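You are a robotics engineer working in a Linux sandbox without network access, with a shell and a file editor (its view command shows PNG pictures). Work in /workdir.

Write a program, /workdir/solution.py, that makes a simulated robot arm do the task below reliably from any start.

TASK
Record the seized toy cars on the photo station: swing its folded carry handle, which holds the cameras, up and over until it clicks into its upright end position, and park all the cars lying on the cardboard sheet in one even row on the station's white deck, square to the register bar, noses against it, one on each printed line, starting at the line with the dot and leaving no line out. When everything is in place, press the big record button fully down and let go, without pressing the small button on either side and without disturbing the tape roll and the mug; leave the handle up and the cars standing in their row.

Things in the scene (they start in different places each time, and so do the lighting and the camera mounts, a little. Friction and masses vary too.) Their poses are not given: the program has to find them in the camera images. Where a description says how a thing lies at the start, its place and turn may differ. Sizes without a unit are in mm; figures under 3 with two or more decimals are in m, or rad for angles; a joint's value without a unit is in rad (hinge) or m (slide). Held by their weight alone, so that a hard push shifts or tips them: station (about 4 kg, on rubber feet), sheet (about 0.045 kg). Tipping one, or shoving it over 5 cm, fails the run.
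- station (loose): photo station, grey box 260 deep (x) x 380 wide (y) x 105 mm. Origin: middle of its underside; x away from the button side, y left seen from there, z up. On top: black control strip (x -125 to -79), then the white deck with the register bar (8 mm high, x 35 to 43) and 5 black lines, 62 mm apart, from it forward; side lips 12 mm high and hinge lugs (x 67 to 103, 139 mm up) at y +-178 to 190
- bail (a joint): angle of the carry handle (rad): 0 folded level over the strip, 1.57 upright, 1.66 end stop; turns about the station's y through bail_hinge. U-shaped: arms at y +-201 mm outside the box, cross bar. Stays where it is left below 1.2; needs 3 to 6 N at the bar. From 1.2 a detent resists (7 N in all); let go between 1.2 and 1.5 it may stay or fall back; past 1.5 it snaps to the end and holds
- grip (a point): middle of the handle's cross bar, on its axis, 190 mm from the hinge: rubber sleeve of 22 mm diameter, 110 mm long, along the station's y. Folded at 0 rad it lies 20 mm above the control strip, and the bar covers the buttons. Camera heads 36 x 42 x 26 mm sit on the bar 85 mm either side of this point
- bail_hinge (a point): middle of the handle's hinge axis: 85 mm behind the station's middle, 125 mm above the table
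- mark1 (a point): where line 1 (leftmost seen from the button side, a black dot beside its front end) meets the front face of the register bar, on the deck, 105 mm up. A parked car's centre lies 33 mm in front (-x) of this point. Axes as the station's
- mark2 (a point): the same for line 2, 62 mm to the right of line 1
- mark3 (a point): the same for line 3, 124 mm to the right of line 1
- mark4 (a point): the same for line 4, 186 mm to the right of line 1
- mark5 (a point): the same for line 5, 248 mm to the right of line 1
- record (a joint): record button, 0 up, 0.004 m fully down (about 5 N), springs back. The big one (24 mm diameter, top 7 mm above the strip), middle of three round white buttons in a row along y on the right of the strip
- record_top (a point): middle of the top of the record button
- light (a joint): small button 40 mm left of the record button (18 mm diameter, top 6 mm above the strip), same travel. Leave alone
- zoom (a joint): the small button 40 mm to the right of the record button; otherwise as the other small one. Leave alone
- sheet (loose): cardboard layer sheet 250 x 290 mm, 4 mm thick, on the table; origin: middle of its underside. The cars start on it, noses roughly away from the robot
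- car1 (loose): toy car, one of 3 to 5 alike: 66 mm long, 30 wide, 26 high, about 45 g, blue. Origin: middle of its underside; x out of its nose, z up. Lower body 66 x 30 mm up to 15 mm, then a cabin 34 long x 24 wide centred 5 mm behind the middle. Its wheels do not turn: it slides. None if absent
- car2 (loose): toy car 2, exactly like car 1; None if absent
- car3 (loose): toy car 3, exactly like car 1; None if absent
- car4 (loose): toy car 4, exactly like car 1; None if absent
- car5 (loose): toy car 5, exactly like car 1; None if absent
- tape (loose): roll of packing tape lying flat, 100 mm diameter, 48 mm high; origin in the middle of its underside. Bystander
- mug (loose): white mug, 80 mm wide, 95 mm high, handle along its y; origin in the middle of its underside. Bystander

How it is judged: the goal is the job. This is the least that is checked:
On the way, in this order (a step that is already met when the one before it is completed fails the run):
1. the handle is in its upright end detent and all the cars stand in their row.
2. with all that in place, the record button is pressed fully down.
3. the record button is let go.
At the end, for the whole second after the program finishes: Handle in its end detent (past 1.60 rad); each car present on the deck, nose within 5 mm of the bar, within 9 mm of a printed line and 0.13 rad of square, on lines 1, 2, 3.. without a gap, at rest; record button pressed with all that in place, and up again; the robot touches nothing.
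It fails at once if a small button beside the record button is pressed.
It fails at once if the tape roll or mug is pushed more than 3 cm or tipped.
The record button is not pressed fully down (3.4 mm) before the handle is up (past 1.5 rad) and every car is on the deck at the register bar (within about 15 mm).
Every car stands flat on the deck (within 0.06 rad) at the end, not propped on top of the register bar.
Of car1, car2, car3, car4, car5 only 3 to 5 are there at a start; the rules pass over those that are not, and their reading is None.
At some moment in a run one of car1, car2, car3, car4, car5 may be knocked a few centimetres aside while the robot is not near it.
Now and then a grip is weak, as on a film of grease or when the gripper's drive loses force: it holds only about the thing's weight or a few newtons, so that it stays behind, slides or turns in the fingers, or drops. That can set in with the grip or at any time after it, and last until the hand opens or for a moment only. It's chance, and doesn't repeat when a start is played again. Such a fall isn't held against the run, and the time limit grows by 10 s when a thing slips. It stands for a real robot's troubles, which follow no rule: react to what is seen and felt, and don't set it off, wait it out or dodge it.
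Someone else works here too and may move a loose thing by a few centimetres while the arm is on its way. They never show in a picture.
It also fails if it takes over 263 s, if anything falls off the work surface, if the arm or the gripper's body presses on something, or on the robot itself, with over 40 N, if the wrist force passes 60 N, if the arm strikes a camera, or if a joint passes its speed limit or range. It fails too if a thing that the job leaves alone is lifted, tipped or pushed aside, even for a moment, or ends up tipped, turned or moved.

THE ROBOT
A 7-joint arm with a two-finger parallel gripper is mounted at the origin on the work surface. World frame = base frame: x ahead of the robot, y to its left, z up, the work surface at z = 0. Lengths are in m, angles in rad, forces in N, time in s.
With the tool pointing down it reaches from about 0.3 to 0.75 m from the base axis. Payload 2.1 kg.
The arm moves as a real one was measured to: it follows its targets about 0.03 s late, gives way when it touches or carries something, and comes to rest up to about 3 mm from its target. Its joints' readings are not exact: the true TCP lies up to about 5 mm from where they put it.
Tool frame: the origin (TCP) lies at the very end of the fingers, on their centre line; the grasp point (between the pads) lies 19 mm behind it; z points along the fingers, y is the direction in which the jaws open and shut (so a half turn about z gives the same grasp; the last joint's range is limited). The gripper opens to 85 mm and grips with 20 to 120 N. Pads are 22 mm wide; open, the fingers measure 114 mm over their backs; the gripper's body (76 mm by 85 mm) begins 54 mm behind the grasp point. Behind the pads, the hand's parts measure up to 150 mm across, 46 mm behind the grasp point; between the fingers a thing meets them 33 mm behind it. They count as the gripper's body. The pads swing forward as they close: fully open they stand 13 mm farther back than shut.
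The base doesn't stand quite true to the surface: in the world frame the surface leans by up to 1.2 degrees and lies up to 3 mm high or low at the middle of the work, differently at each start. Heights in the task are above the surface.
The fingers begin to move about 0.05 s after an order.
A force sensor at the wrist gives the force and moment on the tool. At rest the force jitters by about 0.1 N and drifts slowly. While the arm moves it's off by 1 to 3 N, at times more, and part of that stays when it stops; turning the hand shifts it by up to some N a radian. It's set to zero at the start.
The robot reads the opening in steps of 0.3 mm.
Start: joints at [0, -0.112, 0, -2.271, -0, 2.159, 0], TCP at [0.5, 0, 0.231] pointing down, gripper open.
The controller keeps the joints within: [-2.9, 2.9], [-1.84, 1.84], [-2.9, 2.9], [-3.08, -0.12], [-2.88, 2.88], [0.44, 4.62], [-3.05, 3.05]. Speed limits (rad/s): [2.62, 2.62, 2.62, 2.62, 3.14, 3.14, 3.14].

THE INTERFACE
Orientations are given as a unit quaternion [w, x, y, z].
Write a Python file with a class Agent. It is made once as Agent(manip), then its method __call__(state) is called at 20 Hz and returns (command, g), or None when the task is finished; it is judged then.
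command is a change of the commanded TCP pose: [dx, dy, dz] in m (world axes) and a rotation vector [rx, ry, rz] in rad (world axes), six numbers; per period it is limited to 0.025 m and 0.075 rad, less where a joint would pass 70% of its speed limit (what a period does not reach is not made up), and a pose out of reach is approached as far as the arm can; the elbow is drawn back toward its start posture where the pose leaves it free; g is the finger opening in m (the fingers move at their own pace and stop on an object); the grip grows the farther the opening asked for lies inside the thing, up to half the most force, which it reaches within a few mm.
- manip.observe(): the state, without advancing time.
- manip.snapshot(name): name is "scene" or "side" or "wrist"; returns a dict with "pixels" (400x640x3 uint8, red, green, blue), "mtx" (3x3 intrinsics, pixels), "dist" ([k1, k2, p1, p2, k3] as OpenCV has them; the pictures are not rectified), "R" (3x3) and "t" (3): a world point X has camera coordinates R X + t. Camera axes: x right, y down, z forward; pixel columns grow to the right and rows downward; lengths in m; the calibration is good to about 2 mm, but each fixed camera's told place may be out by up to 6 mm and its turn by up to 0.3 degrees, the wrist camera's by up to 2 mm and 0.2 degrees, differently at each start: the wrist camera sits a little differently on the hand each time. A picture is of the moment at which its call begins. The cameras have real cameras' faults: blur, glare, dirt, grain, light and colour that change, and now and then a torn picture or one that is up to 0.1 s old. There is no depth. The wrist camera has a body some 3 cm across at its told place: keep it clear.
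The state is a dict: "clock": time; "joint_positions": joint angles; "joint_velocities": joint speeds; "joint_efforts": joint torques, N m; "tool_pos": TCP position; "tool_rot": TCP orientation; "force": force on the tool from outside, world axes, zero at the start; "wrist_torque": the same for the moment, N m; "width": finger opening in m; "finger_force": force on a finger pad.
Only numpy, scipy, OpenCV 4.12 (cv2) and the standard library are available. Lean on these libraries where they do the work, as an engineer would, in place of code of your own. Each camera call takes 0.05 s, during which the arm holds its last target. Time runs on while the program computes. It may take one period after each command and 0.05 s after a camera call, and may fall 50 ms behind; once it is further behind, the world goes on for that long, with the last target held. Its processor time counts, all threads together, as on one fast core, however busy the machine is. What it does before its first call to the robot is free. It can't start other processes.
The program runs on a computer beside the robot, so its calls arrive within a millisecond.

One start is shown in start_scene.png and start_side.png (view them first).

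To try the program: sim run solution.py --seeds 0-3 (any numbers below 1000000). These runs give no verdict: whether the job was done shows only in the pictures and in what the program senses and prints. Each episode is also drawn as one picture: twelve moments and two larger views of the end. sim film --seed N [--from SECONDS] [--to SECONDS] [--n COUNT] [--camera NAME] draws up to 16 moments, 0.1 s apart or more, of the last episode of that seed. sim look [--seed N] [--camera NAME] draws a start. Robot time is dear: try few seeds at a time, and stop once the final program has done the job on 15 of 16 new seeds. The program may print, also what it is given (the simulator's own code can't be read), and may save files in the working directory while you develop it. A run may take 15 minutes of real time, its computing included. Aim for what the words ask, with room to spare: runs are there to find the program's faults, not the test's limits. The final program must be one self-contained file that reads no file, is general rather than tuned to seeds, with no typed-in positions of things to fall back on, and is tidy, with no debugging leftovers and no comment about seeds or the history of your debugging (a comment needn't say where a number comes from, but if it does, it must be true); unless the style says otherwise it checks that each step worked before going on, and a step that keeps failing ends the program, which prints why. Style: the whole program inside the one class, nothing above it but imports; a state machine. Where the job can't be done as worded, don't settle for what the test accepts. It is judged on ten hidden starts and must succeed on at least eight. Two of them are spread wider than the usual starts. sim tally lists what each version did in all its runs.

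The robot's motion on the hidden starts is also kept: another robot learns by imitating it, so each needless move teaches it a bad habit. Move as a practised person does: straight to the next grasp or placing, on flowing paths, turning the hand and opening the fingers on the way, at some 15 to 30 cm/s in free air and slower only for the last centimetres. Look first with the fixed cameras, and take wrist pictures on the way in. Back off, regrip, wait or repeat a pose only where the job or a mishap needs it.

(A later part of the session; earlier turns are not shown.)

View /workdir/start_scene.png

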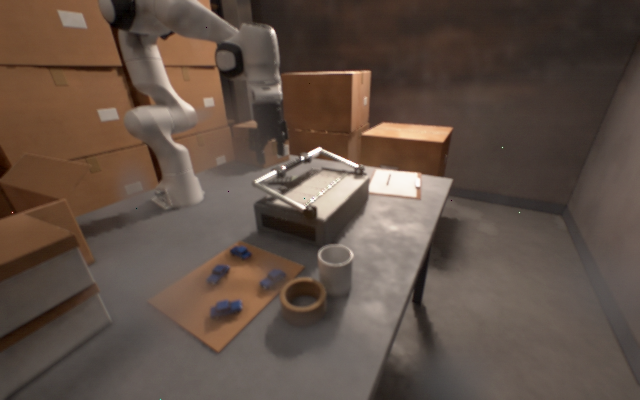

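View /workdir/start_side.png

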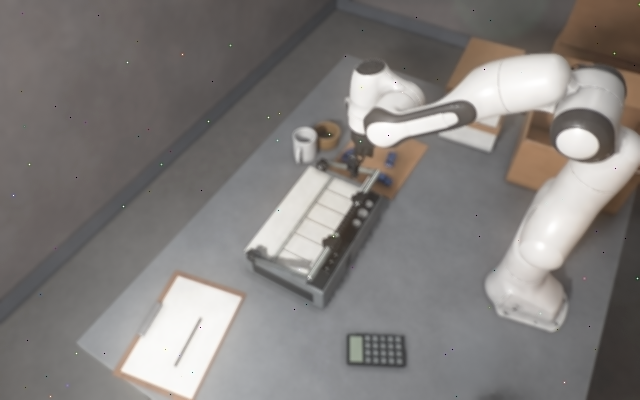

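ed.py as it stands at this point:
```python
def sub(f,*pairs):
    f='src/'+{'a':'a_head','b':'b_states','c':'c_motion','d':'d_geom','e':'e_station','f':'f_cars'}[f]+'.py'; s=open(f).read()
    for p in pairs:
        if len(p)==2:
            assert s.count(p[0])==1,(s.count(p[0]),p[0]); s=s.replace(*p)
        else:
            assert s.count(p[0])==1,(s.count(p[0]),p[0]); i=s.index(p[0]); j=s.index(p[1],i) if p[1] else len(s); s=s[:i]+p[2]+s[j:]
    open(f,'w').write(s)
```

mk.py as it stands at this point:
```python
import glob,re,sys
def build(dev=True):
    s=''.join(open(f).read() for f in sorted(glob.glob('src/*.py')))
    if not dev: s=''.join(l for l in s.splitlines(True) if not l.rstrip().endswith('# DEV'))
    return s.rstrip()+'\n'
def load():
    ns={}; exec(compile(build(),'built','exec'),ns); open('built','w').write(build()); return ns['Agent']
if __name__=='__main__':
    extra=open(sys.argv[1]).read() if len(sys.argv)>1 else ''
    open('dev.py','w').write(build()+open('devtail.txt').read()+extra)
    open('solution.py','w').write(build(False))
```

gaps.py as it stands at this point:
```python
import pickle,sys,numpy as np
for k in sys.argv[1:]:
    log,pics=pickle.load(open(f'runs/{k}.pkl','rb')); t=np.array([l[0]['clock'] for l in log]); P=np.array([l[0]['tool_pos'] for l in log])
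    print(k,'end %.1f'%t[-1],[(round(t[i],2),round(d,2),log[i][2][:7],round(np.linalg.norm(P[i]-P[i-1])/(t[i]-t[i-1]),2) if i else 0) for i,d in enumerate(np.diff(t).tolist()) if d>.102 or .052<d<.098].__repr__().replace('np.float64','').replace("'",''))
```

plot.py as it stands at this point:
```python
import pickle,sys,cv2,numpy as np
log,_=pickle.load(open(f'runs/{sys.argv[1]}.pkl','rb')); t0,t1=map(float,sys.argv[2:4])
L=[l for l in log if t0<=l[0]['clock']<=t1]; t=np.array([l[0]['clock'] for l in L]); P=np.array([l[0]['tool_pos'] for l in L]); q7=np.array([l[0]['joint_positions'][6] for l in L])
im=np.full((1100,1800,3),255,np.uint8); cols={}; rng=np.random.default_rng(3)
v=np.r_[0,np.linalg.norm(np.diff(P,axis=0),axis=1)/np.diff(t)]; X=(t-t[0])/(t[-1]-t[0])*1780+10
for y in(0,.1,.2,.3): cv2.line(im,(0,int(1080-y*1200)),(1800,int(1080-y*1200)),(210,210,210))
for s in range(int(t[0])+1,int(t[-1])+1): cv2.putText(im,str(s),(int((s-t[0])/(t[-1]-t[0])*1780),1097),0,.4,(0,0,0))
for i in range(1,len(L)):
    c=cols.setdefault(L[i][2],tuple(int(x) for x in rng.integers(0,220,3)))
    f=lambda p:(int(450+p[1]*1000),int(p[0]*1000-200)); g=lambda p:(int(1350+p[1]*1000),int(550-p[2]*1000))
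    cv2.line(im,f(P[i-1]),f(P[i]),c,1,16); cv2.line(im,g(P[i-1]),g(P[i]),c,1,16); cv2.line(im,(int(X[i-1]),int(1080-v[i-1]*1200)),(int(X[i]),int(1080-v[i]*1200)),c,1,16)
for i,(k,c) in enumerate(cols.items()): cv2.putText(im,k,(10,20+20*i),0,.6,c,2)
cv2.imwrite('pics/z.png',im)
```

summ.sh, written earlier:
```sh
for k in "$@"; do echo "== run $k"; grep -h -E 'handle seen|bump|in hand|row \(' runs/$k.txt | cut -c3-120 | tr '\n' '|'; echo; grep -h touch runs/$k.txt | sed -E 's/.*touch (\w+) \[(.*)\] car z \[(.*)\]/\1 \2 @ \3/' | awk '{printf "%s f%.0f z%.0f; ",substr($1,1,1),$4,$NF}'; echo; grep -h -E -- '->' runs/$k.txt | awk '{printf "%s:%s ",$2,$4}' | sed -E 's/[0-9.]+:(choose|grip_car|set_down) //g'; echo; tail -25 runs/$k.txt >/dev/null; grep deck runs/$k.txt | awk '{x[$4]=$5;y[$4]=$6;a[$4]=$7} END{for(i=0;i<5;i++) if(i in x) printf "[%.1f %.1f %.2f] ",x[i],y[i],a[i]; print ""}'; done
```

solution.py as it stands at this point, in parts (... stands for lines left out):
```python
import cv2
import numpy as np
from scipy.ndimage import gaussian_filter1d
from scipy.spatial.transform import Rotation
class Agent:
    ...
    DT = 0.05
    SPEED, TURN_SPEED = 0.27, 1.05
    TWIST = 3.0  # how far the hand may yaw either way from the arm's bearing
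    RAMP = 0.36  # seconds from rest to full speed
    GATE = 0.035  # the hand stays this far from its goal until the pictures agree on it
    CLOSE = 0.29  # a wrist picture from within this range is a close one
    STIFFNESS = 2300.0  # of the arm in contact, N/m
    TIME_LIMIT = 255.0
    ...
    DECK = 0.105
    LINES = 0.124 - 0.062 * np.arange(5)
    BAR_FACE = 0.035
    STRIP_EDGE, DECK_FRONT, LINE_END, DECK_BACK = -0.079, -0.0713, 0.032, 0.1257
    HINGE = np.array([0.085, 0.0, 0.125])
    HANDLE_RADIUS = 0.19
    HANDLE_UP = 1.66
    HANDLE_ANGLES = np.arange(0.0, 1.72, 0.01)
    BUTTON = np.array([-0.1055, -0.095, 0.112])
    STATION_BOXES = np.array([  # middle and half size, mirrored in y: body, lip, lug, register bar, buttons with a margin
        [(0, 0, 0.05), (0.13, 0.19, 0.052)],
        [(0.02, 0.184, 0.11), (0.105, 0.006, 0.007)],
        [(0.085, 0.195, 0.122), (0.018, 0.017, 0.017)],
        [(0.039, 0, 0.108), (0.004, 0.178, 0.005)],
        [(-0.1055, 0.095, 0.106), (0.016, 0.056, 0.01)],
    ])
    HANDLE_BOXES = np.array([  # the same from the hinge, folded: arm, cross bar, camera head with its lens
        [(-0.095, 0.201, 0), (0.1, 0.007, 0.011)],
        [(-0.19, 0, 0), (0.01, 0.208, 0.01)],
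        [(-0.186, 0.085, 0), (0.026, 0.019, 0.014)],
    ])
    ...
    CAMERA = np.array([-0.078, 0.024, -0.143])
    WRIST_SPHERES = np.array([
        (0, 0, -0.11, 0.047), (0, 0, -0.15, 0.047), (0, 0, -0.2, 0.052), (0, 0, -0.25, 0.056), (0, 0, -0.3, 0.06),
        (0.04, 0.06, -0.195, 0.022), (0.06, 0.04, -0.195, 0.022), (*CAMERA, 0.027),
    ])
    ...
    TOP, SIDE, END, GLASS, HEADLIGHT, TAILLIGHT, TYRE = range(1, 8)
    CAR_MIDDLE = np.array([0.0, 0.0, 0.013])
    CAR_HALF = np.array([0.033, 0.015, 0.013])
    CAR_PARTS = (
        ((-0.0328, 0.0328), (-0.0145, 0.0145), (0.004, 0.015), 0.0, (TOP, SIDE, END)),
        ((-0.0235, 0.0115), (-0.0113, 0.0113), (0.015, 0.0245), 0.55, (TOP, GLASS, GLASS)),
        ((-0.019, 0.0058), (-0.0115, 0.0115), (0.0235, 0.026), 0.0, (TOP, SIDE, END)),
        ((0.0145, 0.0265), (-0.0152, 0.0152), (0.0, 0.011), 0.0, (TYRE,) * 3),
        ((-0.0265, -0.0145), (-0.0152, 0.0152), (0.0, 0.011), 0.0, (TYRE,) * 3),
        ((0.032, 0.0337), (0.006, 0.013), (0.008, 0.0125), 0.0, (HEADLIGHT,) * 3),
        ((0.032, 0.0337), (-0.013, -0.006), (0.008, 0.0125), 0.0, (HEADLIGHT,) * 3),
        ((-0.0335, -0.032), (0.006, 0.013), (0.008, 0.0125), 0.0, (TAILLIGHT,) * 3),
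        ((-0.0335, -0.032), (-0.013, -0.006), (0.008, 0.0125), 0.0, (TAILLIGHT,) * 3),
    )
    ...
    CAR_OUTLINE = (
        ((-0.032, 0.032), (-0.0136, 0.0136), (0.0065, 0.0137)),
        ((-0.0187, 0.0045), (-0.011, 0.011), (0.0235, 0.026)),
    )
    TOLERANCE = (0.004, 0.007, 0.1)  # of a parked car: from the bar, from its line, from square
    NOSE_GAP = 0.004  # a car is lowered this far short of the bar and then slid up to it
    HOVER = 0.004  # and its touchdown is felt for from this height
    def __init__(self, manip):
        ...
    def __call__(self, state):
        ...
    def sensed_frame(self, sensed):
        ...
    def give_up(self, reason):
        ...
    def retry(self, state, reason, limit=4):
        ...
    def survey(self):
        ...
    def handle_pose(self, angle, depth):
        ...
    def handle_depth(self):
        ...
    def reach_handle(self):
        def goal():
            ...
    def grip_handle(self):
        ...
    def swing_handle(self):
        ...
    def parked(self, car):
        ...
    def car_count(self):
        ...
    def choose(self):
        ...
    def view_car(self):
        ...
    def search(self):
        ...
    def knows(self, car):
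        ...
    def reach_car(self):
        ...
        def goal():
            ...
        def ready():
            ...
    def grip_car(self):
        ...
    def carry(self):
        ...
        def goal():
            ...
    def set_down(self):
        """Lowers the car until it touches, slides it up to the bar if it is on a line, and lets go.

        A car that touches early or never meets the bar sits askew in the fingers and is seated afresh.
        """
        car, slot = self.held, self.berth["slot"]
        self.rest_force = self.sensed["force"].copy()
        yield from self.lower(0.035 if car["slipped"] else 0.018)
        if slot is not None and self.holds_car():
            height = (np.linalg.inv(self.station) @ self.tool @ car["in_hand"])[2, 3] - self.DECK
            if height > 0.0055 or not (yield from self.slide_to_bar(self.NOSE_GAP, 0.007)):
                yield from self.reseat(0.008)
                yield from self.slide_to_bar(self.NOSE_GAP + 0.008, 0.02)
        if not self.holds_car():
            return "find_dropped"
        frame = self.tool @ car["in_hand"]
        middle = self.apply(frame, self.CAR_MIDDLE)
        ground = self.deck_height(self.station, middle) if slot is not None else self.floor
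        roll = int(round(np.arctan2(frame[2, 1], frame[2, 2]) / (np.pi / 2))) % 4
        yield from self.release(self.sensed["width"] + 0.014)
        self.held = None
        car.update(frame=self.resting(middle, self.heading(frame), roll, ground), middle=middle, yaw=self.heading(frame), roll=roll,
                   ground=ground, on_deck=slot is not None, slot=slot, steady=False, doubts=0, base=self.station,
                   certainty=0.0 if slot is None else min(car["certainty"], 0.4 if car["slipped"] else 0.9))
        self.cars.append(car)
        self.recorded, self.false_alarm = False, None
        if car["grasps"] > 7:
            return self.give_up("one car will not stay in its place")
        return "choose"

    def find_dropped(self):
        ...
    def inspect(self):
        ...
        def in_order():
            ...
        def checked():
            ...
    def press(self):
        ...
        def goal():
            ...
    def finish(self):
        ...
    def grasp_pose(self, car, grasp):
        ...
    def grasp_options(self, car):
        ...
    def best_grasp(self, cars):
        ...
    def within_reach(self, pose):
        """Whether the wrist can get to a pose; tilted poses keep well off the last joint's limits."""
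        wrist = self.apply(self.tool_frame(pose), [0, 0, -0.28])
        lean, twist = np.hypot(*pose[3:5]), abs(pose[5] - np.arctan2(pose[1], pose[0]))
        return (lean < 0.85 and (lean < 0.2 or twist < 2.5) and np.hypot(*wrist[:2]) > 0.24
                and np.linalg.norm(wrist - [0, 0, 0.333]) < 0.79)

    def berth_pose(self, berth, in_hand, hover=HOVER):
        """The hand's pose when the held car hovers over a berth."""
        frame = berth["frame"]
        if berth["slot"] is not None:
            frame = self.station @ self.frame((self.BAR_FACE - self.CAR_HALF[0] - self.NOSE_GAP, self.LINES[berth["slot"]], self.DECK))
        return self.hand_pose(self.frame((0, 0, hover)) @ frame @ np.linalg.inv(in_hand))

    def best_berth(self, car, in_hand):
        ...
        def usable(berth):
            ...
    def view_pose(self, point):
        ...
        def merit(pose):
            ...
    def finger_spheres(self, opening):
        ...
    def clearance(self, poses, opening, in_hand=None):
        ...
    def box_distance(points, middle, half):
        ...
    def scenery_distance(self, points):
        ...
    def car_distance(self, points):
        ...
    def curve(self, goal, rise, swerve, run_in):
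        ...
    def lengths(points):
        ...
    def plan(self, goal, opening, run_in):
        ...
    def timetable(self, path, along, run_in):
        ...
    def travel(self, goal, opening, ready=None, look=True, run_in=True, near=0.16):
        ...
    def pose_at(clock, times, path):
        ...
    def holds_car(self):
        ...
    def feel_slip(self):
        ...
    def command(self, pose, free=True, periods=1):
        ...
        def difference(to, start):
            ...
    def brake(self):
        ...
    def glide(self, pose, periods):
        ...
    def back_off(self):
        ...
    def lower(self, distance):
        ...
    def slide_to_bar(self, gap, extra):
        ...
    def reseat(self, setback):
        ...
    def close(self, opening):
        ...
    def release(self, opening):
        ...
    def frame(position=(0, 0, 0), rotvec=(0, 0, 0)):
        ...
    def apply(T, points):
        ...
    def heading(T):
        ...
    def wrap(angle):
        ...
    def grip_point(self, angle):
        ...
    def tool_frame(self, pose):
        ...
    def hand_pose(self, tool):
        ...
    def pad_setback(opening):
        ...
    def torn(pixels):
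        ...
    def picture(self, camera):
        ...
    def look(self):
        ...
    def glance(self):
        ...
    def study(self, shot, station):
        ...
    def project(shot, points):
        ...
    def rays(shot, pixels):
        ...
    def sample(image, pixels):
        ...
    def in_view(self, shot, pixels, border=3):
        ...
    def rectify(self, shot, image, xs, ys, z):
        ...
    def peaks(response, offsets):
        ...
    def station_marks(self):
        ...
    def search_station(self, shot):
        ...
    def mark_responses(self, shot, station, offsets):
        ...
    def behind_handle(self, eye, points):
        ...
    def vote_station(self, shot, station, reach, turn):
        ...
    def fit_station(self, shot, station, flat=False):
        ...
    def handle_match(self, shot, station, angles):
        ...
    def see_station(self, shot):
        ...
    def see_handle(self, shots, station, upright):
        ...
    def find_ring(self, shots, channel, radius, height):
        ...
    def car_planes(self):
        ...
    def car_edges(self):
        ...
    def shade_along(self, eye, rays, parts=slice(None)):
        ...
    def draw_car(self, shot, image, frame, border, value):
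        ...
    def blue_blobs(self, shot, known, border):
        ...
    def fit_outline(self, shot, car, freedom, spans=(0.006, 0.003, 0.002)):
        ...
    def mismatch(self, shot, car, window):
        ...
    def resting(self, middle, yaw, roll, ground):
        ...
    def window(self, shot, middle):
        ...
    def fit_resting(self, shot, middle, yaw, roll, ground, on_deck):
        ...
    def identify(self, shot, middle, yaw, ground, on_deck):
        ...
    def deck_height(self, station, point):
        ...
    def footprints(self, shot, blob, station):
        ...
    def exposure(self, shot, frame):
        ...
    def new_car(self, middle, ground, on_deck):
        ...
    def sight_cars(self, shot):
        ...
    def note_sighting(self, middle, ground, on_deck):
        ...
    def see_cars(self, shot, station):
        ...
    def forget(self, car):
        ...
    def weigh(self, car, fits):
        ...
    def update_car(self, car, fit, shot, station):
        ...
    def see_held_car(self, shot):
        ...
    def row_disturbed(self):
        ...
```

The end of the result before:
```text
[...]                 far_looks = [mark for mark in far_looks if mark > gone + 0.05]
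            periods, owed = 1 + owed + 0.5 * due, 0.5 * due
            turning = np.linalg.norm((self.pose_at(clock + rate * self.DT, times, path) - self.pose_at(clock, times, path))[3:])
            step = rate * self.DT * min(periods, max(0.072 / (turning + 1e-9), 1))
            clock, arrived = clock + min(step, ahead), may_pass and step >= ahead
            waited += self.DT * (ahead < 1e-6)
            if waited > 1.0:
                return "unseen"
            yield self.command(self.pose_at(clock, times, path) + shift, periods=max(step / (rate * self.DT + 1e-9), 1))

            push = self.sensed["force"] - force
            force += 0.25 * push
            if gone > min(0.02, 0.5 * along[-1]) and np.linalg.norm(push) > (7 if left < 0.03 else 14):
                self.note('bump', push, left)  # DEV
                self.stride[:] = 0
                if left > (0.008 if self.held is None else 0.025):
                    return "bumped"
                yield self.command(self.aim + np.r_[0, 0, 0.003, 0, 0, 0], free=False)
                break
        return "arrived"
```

```bash
cd /workdir && python3 - <<'E'
from ed import sub
sub('b',('''        frame = self.tool @ car["in_hand"]
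        middle = self.apply(frame, self.CAR_MIDDLE)
''','''        frame = self.tool @ car["in_hand"] if slot is None else self.slot_frame(slot, 0.0)
        middle = self.apply(frame, self.CAR_MIDDLE)
'''))
sub('c',('''        frame = berth["frame"]
        if berth["slot"] is not None:
            frame = self.station @ self.frame((self.BAR_FACE - self.CAR_HALF[0] - self.NOSE_GAP, self.LINES[berth["slot"]], self.DECK))
''','''        frame = berth["frame"] if berth["slot"] is None else self.slot_frame(berth["slot"], self.NOSE_GAP)
'''),
("    def berth_pose(",'''    def slot_frame(self, slot, gap):
        """The frame of a car on a line with its nose this far from the bar."""
        return self.station @ self.frame((self.BAR_FACE - self.CAR_HALF[0] - gap, self.LINES[slot], self.DECK))

    def berth_pose('''))
E
cat > inj1.txt <<'E'

    _grip_car, _command = grip_car, command
    def grip_car(self):
        n = self.__dict__['ngrip'] = self.__dict__.get('ngrip', 0) + 1
        if n == 1:
            yield from self.glide(self.hand_pose(self.tool_frame(self.aim) @ self.frame((0.016, 0, 0))), 8)
            shift = 0.016
        out = yield from self._grip_car()
        if self.held is not None:
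            ih = self.held['in_hand']
            if n == 1: self.held['in_hand'] = self.frame((0.016, 0, 0)) @ ih
            if n == 2: self.held['in_hand'] = ih @ self.frame((0, 0, .012), (0, 0.25, 0)) @ self.frame((0, 0, -.012))
        return out
    def command(self, pose, free=True, periods=1):
        n = self.__dict__.get('ngrip', 0)
        if self.state == 'carry' and self.held is not None and self.berth:
            d = np.linalg.norm(self.berth_pose(self.berth, self.held['in_hand'])[:2] - self.aim[:2])
            if (n == 3 and d < 0.06) or (n == 4 and self.aim[2] > 0.13 and not self.held['on_deck'] ):
                self.__dict__['drop'] = self.__dict__.get('drop', 0) + 1
                if self.drop < 6: self.note('INJECT drop'); self.opening = 0.05
        else: self.__dict__['drop'] = 0
        return self._command(pose, free, periods)
    _travel = travel
E
python3 - <<'E'
s=open('/workdir/inj1.txt').read()
s=s.replace("                if self.drop < 6: self.note('INJECT drop'); self.opening = 0.05\n","                self.opening = 0.05 if self.drop < 5 else 0.014\n")
s=s.replace("    _travel = travel\n","")
open('/workdir/inj1.txt','w').write(s)
E
python3 mk.py inj1.txt; sim run dev.py --seeds 4-5; bash summ.sh 13 14; python3 gaps.py 13 14
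```

```text
seed 4: ran (45.63 s, 0.88 s of it while the program computed)
  peaks (forces smoothed over 0.04 s; joint_speed as a share of its limit): {'wrist_N': 16.78, 'joint_speed': 0.68}
  printed:
    29.9 s: a car slipped out of the fingers; trying again.
    Done at 44.3 s: handle up, 4 cars in their row, record pressed.
    run 13
seed 5: ran (56.76 s, 0.81 s of it while the program computed)
  peaks (forces smoothed over 0.04 s; joint_speed as a share of its limit): {'wrist_N': 13.14, 'joint_speed': 0.56}
  printed:
    30.9 s: a car slipped out of the fingers; trying again.
    Done at 55.3 s: handle up, 5 cars in their row, record pressed.
    run 14
seed 4 drawn, picture: /workdir/pics/film_28_4.png
seed 5 drawn, picture: /workdir/pics/film_28_5.png
2 run
== run 13
0.00 handle seen at 0.140 2.004|5.42 handle seen at 1.600 1.339|10.31 in hand -17.500|11.86 in hand -17.500|12.26 in hand 0.000|12.46 in hand 0.000|12.71 in hand 0.000|18.46 in hand -4.500|19.50 in hand -6.000|19.95 in hand 0.500|20.15 in hand 0.500|20.35 in hand 1.000|27.15 in hand -0.500|28.20 in hand -1.000|28.60 in hand -1.500|28.85 in hand -9.500|29.05 in hand -6.500|37.16 in hand -1.000|38.37 in hand -1.000|39.17 in hand -0.500|39.37 in hand -1.000|39.57 in hand -1.000|39.77 in hand -1.000|43.18 row () [0.19  0.112 0.106 0.101]|44.28 row () [0.211 0.11  0.096 0.074]|
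T f4 z106; T f3 z116; T f6 z105; T f6 z107; 
0.00:reach_handle 3.02:grip_handle 3.42:swing_handle 5.42:reach_car 9.76:carry 14.61:reach_car 17.91:carry 22.80:reach_car 26.60:carry 29.20:find_dropped 29.91:reach_car 32.11:carry 33.96:reach_car 36.61:carry 40.82:inspect 41.73:press 44.28:finish 44.28:None 
[1.4 2.4 0.03] [1.6 -2.6 0.02] [-1.4 -4.9 0.02] [-0.9 -1.2 0.01] 
== run 14
0.00 handle seen at 0.240 1.105|5.08 handle seen at 1.600 1.748|9.38 in hand -18.000|10.38 in hand -19.000|10.78 in hand 0.000|10.97 in hand 0.500|11.18 in hand 0.500|17.93 in hand -4.500|19.23 in hand -5.000|19.68 in hand -5.000|19.88 in hand 22.500|20.12 in hand -4.500|20.43 bump [-4.3 -0.9 12.9] 0.009|27.27 in hand 0.000|28.88 in hand -0.500|29.68 in hand 0.000|29.88 in hand 0.000|30.07 in hand 0.000|30.27 in hand 0.000|32.48 in hand 0.000|32.73 in hand 0.000|32.92 in hand 0.000|38.62 in hand -1.000|40.00 in hand -1.500|40.85 in hand -0.500|41.00 in hand -0.500|41.20 in hand -0.500|41.40 in hand -0.500|47.40 in hand -1.000|48.80 in hand -1.000|49.70 in hand -2.000|49.85 in hand -1.500|50.05 in hand -0.500|50.25 in hand -0.500|54.05 row () [0.041 0.148 0.145 0.213 0.278]|55.30 row () [0.059 0.172 0.177 0.272 0.315]|
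T f4 z117; T f3 z116; T f4 z107; T f6 z104; T f7 z105; 
0.00:reach_handle 2.88:grip_handle 3.27:swing_handle 5.08:reach_car 8.82:carry 13.72:reach_car 17.38:carry 22.32:reach_car 26.73:carry 30.32:find_dropped 30.93:reach_car 32.27:carry 34.02:reach_car 38.08:carry 42.65:reach_car 46.85:carry 51.50:inspect 52.60:press 55.30:finish 55.30:None 
[-1.2 2.3 0.04] [-1.4 1.6 0.02] [-1.3 0.7 0.01] [-1.5 1.4 0.01] [-1.4 0.8 -0.00] 
13 end 44.3 [((0.0), 0.52, survey, 0), ((5.42), 0.24, swing_h, (0.01)), ((6.06), 0.15, reach_c, (0.28)), ((11.71), 0.15, carry, (0.29)), ((12.56), 0.15, carry, (0.25)), ((19.31), 0.19, carry, (0.26)), ((28.7), 0.15, carry, (0.28)), ((29.65), 0.26, find_dr, (0.16)), ((32.16), 0.15, carry, (0.01)), ((38.21), 0.16, carry, (0.16)), ((40.82), 0.15, set_dow, (0.01)), ((41.52), 0.22, inspect, (0.27)), ((42.53), 0.15, press, (0.23))]
14 end 55.3 [((0.0), 0.53, survey, 0), ((5.08), 0.25, swing_h, (0.01)), ((10.22), 0.15, carry, (0.29)), ((19.98), 0.15, carry, (0.2)), ((32.33), 0.15, carry, (0.0)), ((32.58), 0.15, carry, (0.12)), ((39.78), 0.23, carry, (0.15)), ((40.7), 0.15, carry, (0.14)), ((49.55), 0.15, carry, (0.14)), ((51.5), 0.15, set_dow, (0.01))]
```

View /workdir/pics/film_28_5.png

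```bash
cd /workdir && awk '$2>11 && $2<14.7' runs/13.txt | cut -c1-130; awk '$2>28.5 && $2<34.5' runs/13.txt | cut -c1-200; grep -c reseat runs/13.txt runs/14.txt;  awk '$2>11 && $2<13.8' runs/14.txt | cut -c1-130; python3 plot.py 13 0 27
```

View /workdir/pics/z.png

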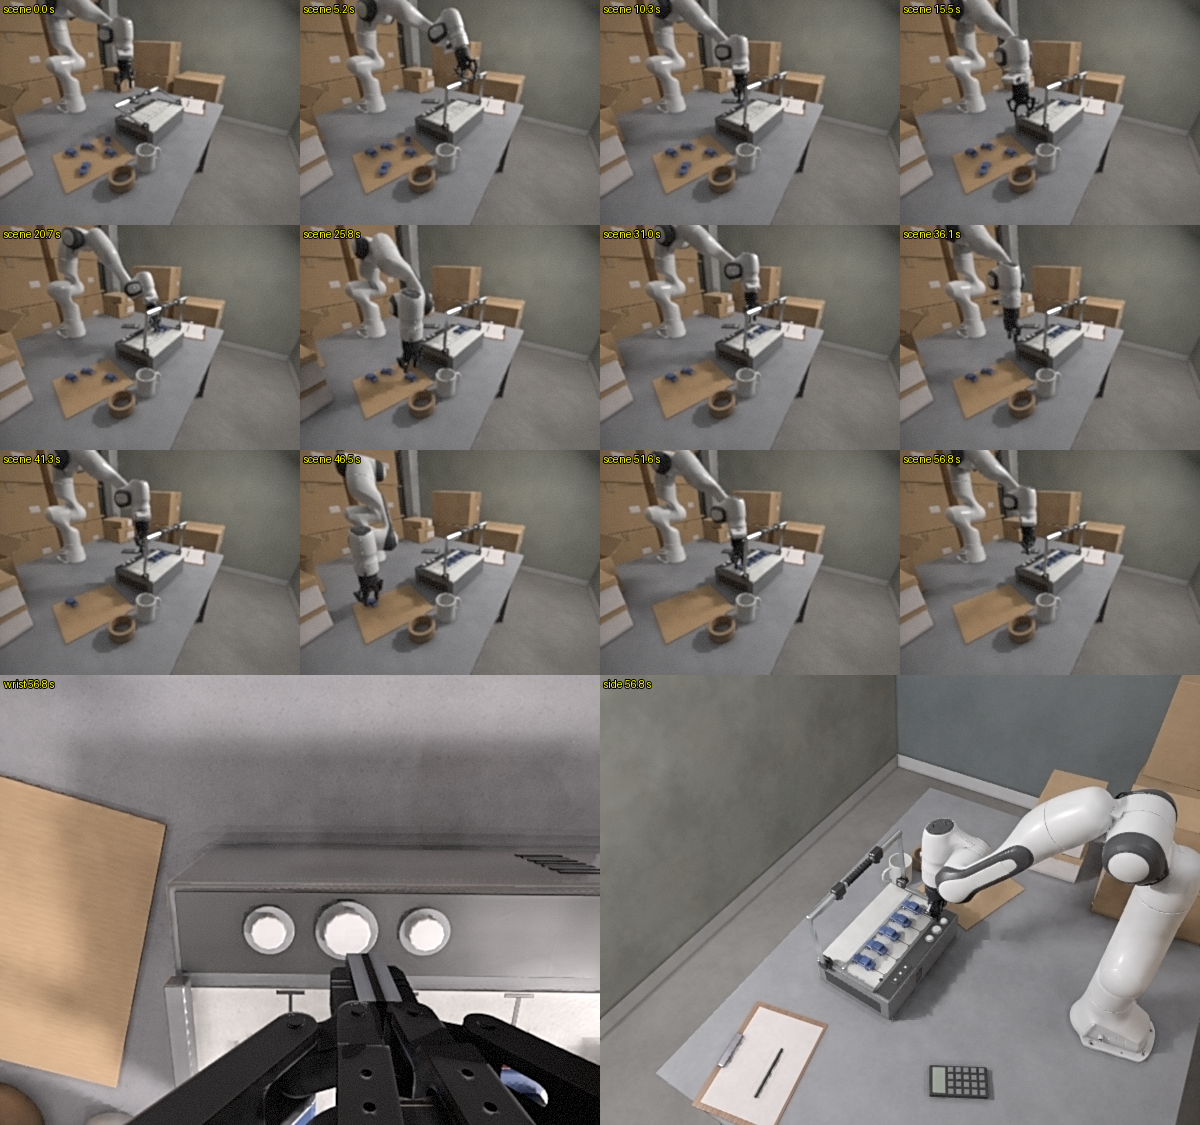

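```text
2 11.86 in hand -17.500
2 11.86 look ([555.  216.1   3.2] -0.107 True 1.660) (( [541.2 -68.1  20.3] 2.477 0 0.900 1.892 S None)) 3
2 12.26 in hand 0.000
2 12.26 look ([555.4 216.9   3.6] -0.108 True 1.660) () 3
2 12.46 in hand 0.000
2 12.46 look ([555.5 217.    3.3] -0.111 True 1.660) () 3
2 12.71 in hand 0.000
2 12.71 look ([556.3 215.9   3. ] -0.103 True 1.660) () 3
1 13.31 -> set_down
1 14.26 touch True [ 0.007 -0.753  3.801] car z [ -1.2 124.6 106.1]
2 14.31 slide [-0.188  0.002  1.175] [ -0.8 124.7 106.1]
2 14.36 slide [-0.74  -0.34   0.854] [ -0.5 124.6 106.2]
2 14.41 slide [-3.946 -0.925  3.572] [ -0.3 124.7 106.2]
2 14.46 slide [-4.8 -0.7  1.9] [ -0.3 124.6 106.2]
1 14.61 -> choose
1 14.61 -> reach_car
1 14.61 plan (0 0) slack 8.581 len 0.627 rooms [ 3.4 13.4] goal [ 0.423 -0.095  0.013  0.1    0.001  1.584]
2 28.60 in hand -1.500
2 28.60 look ([556.8 214.5   3.5] -0.122 True 1.660) (( [538.9 -67.   24.6] 2.472 0 0.973 1.892 S None)) 3
2 28.85 in hand -9.500
2 28.85 deck 0 -1.493 1.110 0.005 range 0.288 share 0.931
2 28.85 deck 1 -0.849 -4.038 -0.007 range 0.253 share 0.920
2 28.85 look ([554.5 215.6   3.8] -0.103 True 1.660) (( [539.3 -65.2  24.6] 2.468 0 0.952 1.892 S None)) 3
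2 29.05 in hand -6.500
2 29.05 deck 0 -1.404 2.432 0.015 range 0.274 share 0.964
2 29.05 look ([554.3 215.5   3.4] -0.103 True 1.660) (( [539.1 -64.2  24.6] 2.481 0 0.950 1.892 S None)) 3
1 29.20 -> find_dropped
1 29.25 plan (0 0) slack 23.128 len 0.047 rooms [25.5 56.6] goal [ 0.55   0.216  0.195 -0.014 -0.087 -0.103]
2 29.65 deck 0 -1.395 2.038 0.003 range 0.277 share 1.000
2 29.65 deck 2 -10.985 16.646 -0.317 range 0.232 share 0.919
2 29.65 deck 1 -0.169 -2.521 -0.003 range 0.248 share 0.727
2 29.65 look ([554.1 215.7   3.6] -0.102 True 1.660) (( [539.3 -64.4  24.6] 2.498 0 0.955 1.892 S None) ( [562.7 274.5 121.7] -0.105 0 0.727 0.307 - None)) 4
2 29.91 deck 0 -1.253 2.365 0.013 range 0.275 share 0.929
2 29.91 deck 2 -11.006 16.628 -0.318 range 0.229 share 0.892
2 29.91 deck 1 -0.150 -2.336 0.003 range 0.245 share 0.710
2 29.91 look ([554.8 215.6   3.8] -0.102 True 1.660) (( [539.7 -64.4  24.6] 2.480 0 0.952 1.892 S None) ( [547.9 233.  121.8] -0.419 0 0.892 0.363 S None)) 4
1 29.91 -> choose
1 29.91 -> reach_car
1 29.91 plan (0 0) slack 2.110 len 0.087 rooms [56.3  7.5] goal [0.543 0.235 0.124 0.    0.    1.152]
2 30.21 deck 2 -10.868 16.532 -0.312 range 0.230 share 0.865
2 30.21 deck 0 -1.015 2.165 0.007 range 0.276 share 1.000
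2 30.21 deck 1 -0.309 -2.450 0.013 range 0.246 share 0.719
2 30.21 look ([554.7 215.7   3.8] -0.102 True 1.660) (( [539.6 -64.1  24.6] 2.483 0 0.952 1.892 S None) (T [547.8 233.  121.8] -0.414 0 0.865 0.631 S None)) 4
2 30.41 deck 2 -10.838 16.669 -0.320 range 0.232 share 0.865
2 30.41 deck 0 -0.369 2.003 0.004 range 0.279 share 1.000
2 30.41 deck 1 -0.206 -1.698 0.055 range 0.248 share 0.800
2 30.41 look ([554.6 215.9   3.9] -0.099 True 1.660) (( [540.1 -64.   24.6] 2.470 0 0.938 1.892 S None) (T [547.7 233.2 121.9] -0.418 0 0.865 0.773 S None)) 4
2 30.61 deck 2 -10.854 16.718 -0.323 range 0.231 share 0.944
2 30.61 deck 1 -0.207 -3.106 -0.004 range 0.247 share 0.957
2 30.61 look ([554.1 216.2   3.6] -0.100 True 1.660) ((T [547.5 233.4 121.7] -0.423 0 0.944 0.933 S None)) 4
2 30.81 deck 2 -11.305 16.720 -0.322 range 0.223 share 0.865
2 30.81 deck 1 -0.581 -3.072 0.015 range 0.242 share 0.920
2 30.81 look ([554.  216.2   3.7] -0.101 True 1.660) ((T [547.  233.4 121.8] -0.423 0 0.865 1.040 S None)) 4
2 31.01 deck 2 -11.510 17.199 -0.319 range 0.216 share 0.800
2 31.01 deck 1 -0.871 -2.975 0.010 range 0.236 share 0.875
2 31.01 look ([553.9 216.3   3.6] -0.101 True 1.660) ((T [546.7 233.9 121.7] -0.420 0 0.800 1.234 S None)) 4
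1 31.86 -> grip_car
1 32.11 grip 32.155 63.477 [ 1.527 -0.983 -0.394] q7 -0.700 err [ -0.9  -2.6   1.4 -10.8   0.5   8.9] ground 108.689
1 32.11 -> carry
1 32.11 plan (0 0) slack 2.489 len 0.098 rooms [0.4 4.4] goal [ 0.547  0.214  0.13  -0.006  0.002  1.47 ]
2 32.31 look ([553.  215.7   3.4] -0.102 True 1.660) () 3
2 32.46 look ([552.9 215.6   3.4] -0.099 True 1.660) () 3
2 32.66 look ([553.2 215.7   3.3] -0.095 True 1.660) () 3
2 32.86 look ([553.2 215.6   3.3] -0.095 True 1.660) () 3
1 33.31 -> set_down
1 33.56 touch True [-2.   0.4  5.8] car z [ -3.3  -3.1 104.8]
2 33.61 slide [-0.994  0.439  0.443] [ -2.7  -3.  105. ]
2 33.66 slide [-0.81   0.315 -0.168] [ -2.3  -3.3 105. ]
2 33.71 slide [-0.544  0.084  0.033] [ -1.4  -3.4 105.1]
2 33.76 slide [-0.722  0.632  1.09 ] [  0.   -3.4 105. ]
2 33.81 slide [-5.6  0.1  5.7] [  1.4  -3.2 104.9]
1 33.96 -> choose
1 33.96 -> reach_car
1 33.96 plan (0 0.040) slack 1.807 len 0.458 rooms [-9.  12.1] goal [ 0.541 -0.065  0.015  0.062  0.078  2.47 ]
runs/13.txt:1
runs/14.txt:2
2 11.18 in hand 0.500
2 11.18 look ([618.9 107.    0.7] -0.060 True 1.660) () 4
1 11.68 -> set_down
1 12.07 touch True [-1.454  0.626  3.963] car z [ -1.5 123.2 116.8]
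1 12.07 reseat
2 13.07 slide [-0.065  0.673  0.464] [ -8.8 123.5 108.1]
2 13.12 slide [-0.72   0.779 -0.334] [ -8.6 123.3 108. ]
2 13.18 slide [-0.831  0.409 -0.393] [ -7.7 123.2 108. ]
2 13.22 slide [-0.6    0.71  -0.246] [ -6.1 123.1 108. ]
2 13.28 slide [-0.395  0.341 -0.148] [ -4.6 123.  107.8]
2 13.32 slide [-0.069  0.66  -0.29 ] [ -3.2 122.9 107.4]
2 13.38 slide [-0.619  0.609  1.086] [ -2.  122.9 107.1]
2 13.43 slide [-3.646 -0.096  3.905] [ -1.1 123.  107.1]
2 13.47 slide [-2.773  0.339  0.21 ] [ -1.1 123.  107.3]
2 13.53 slide [-4.8  0.1  1. ] [ -1.  123.1 107.4]
2 13.57 slide [-6.6 -0.1  1.6] [ -0.9 123.1 107.4]
1 13.72 -> choose
1 13.72 -> reach_car
1 13.72 plan (0 0) slack 2.000 len 0.729 rooms [ 2.  16.1] goal [ 0.568 -0.344  0.008 -0.086 -0.051 -1.04 ]
```

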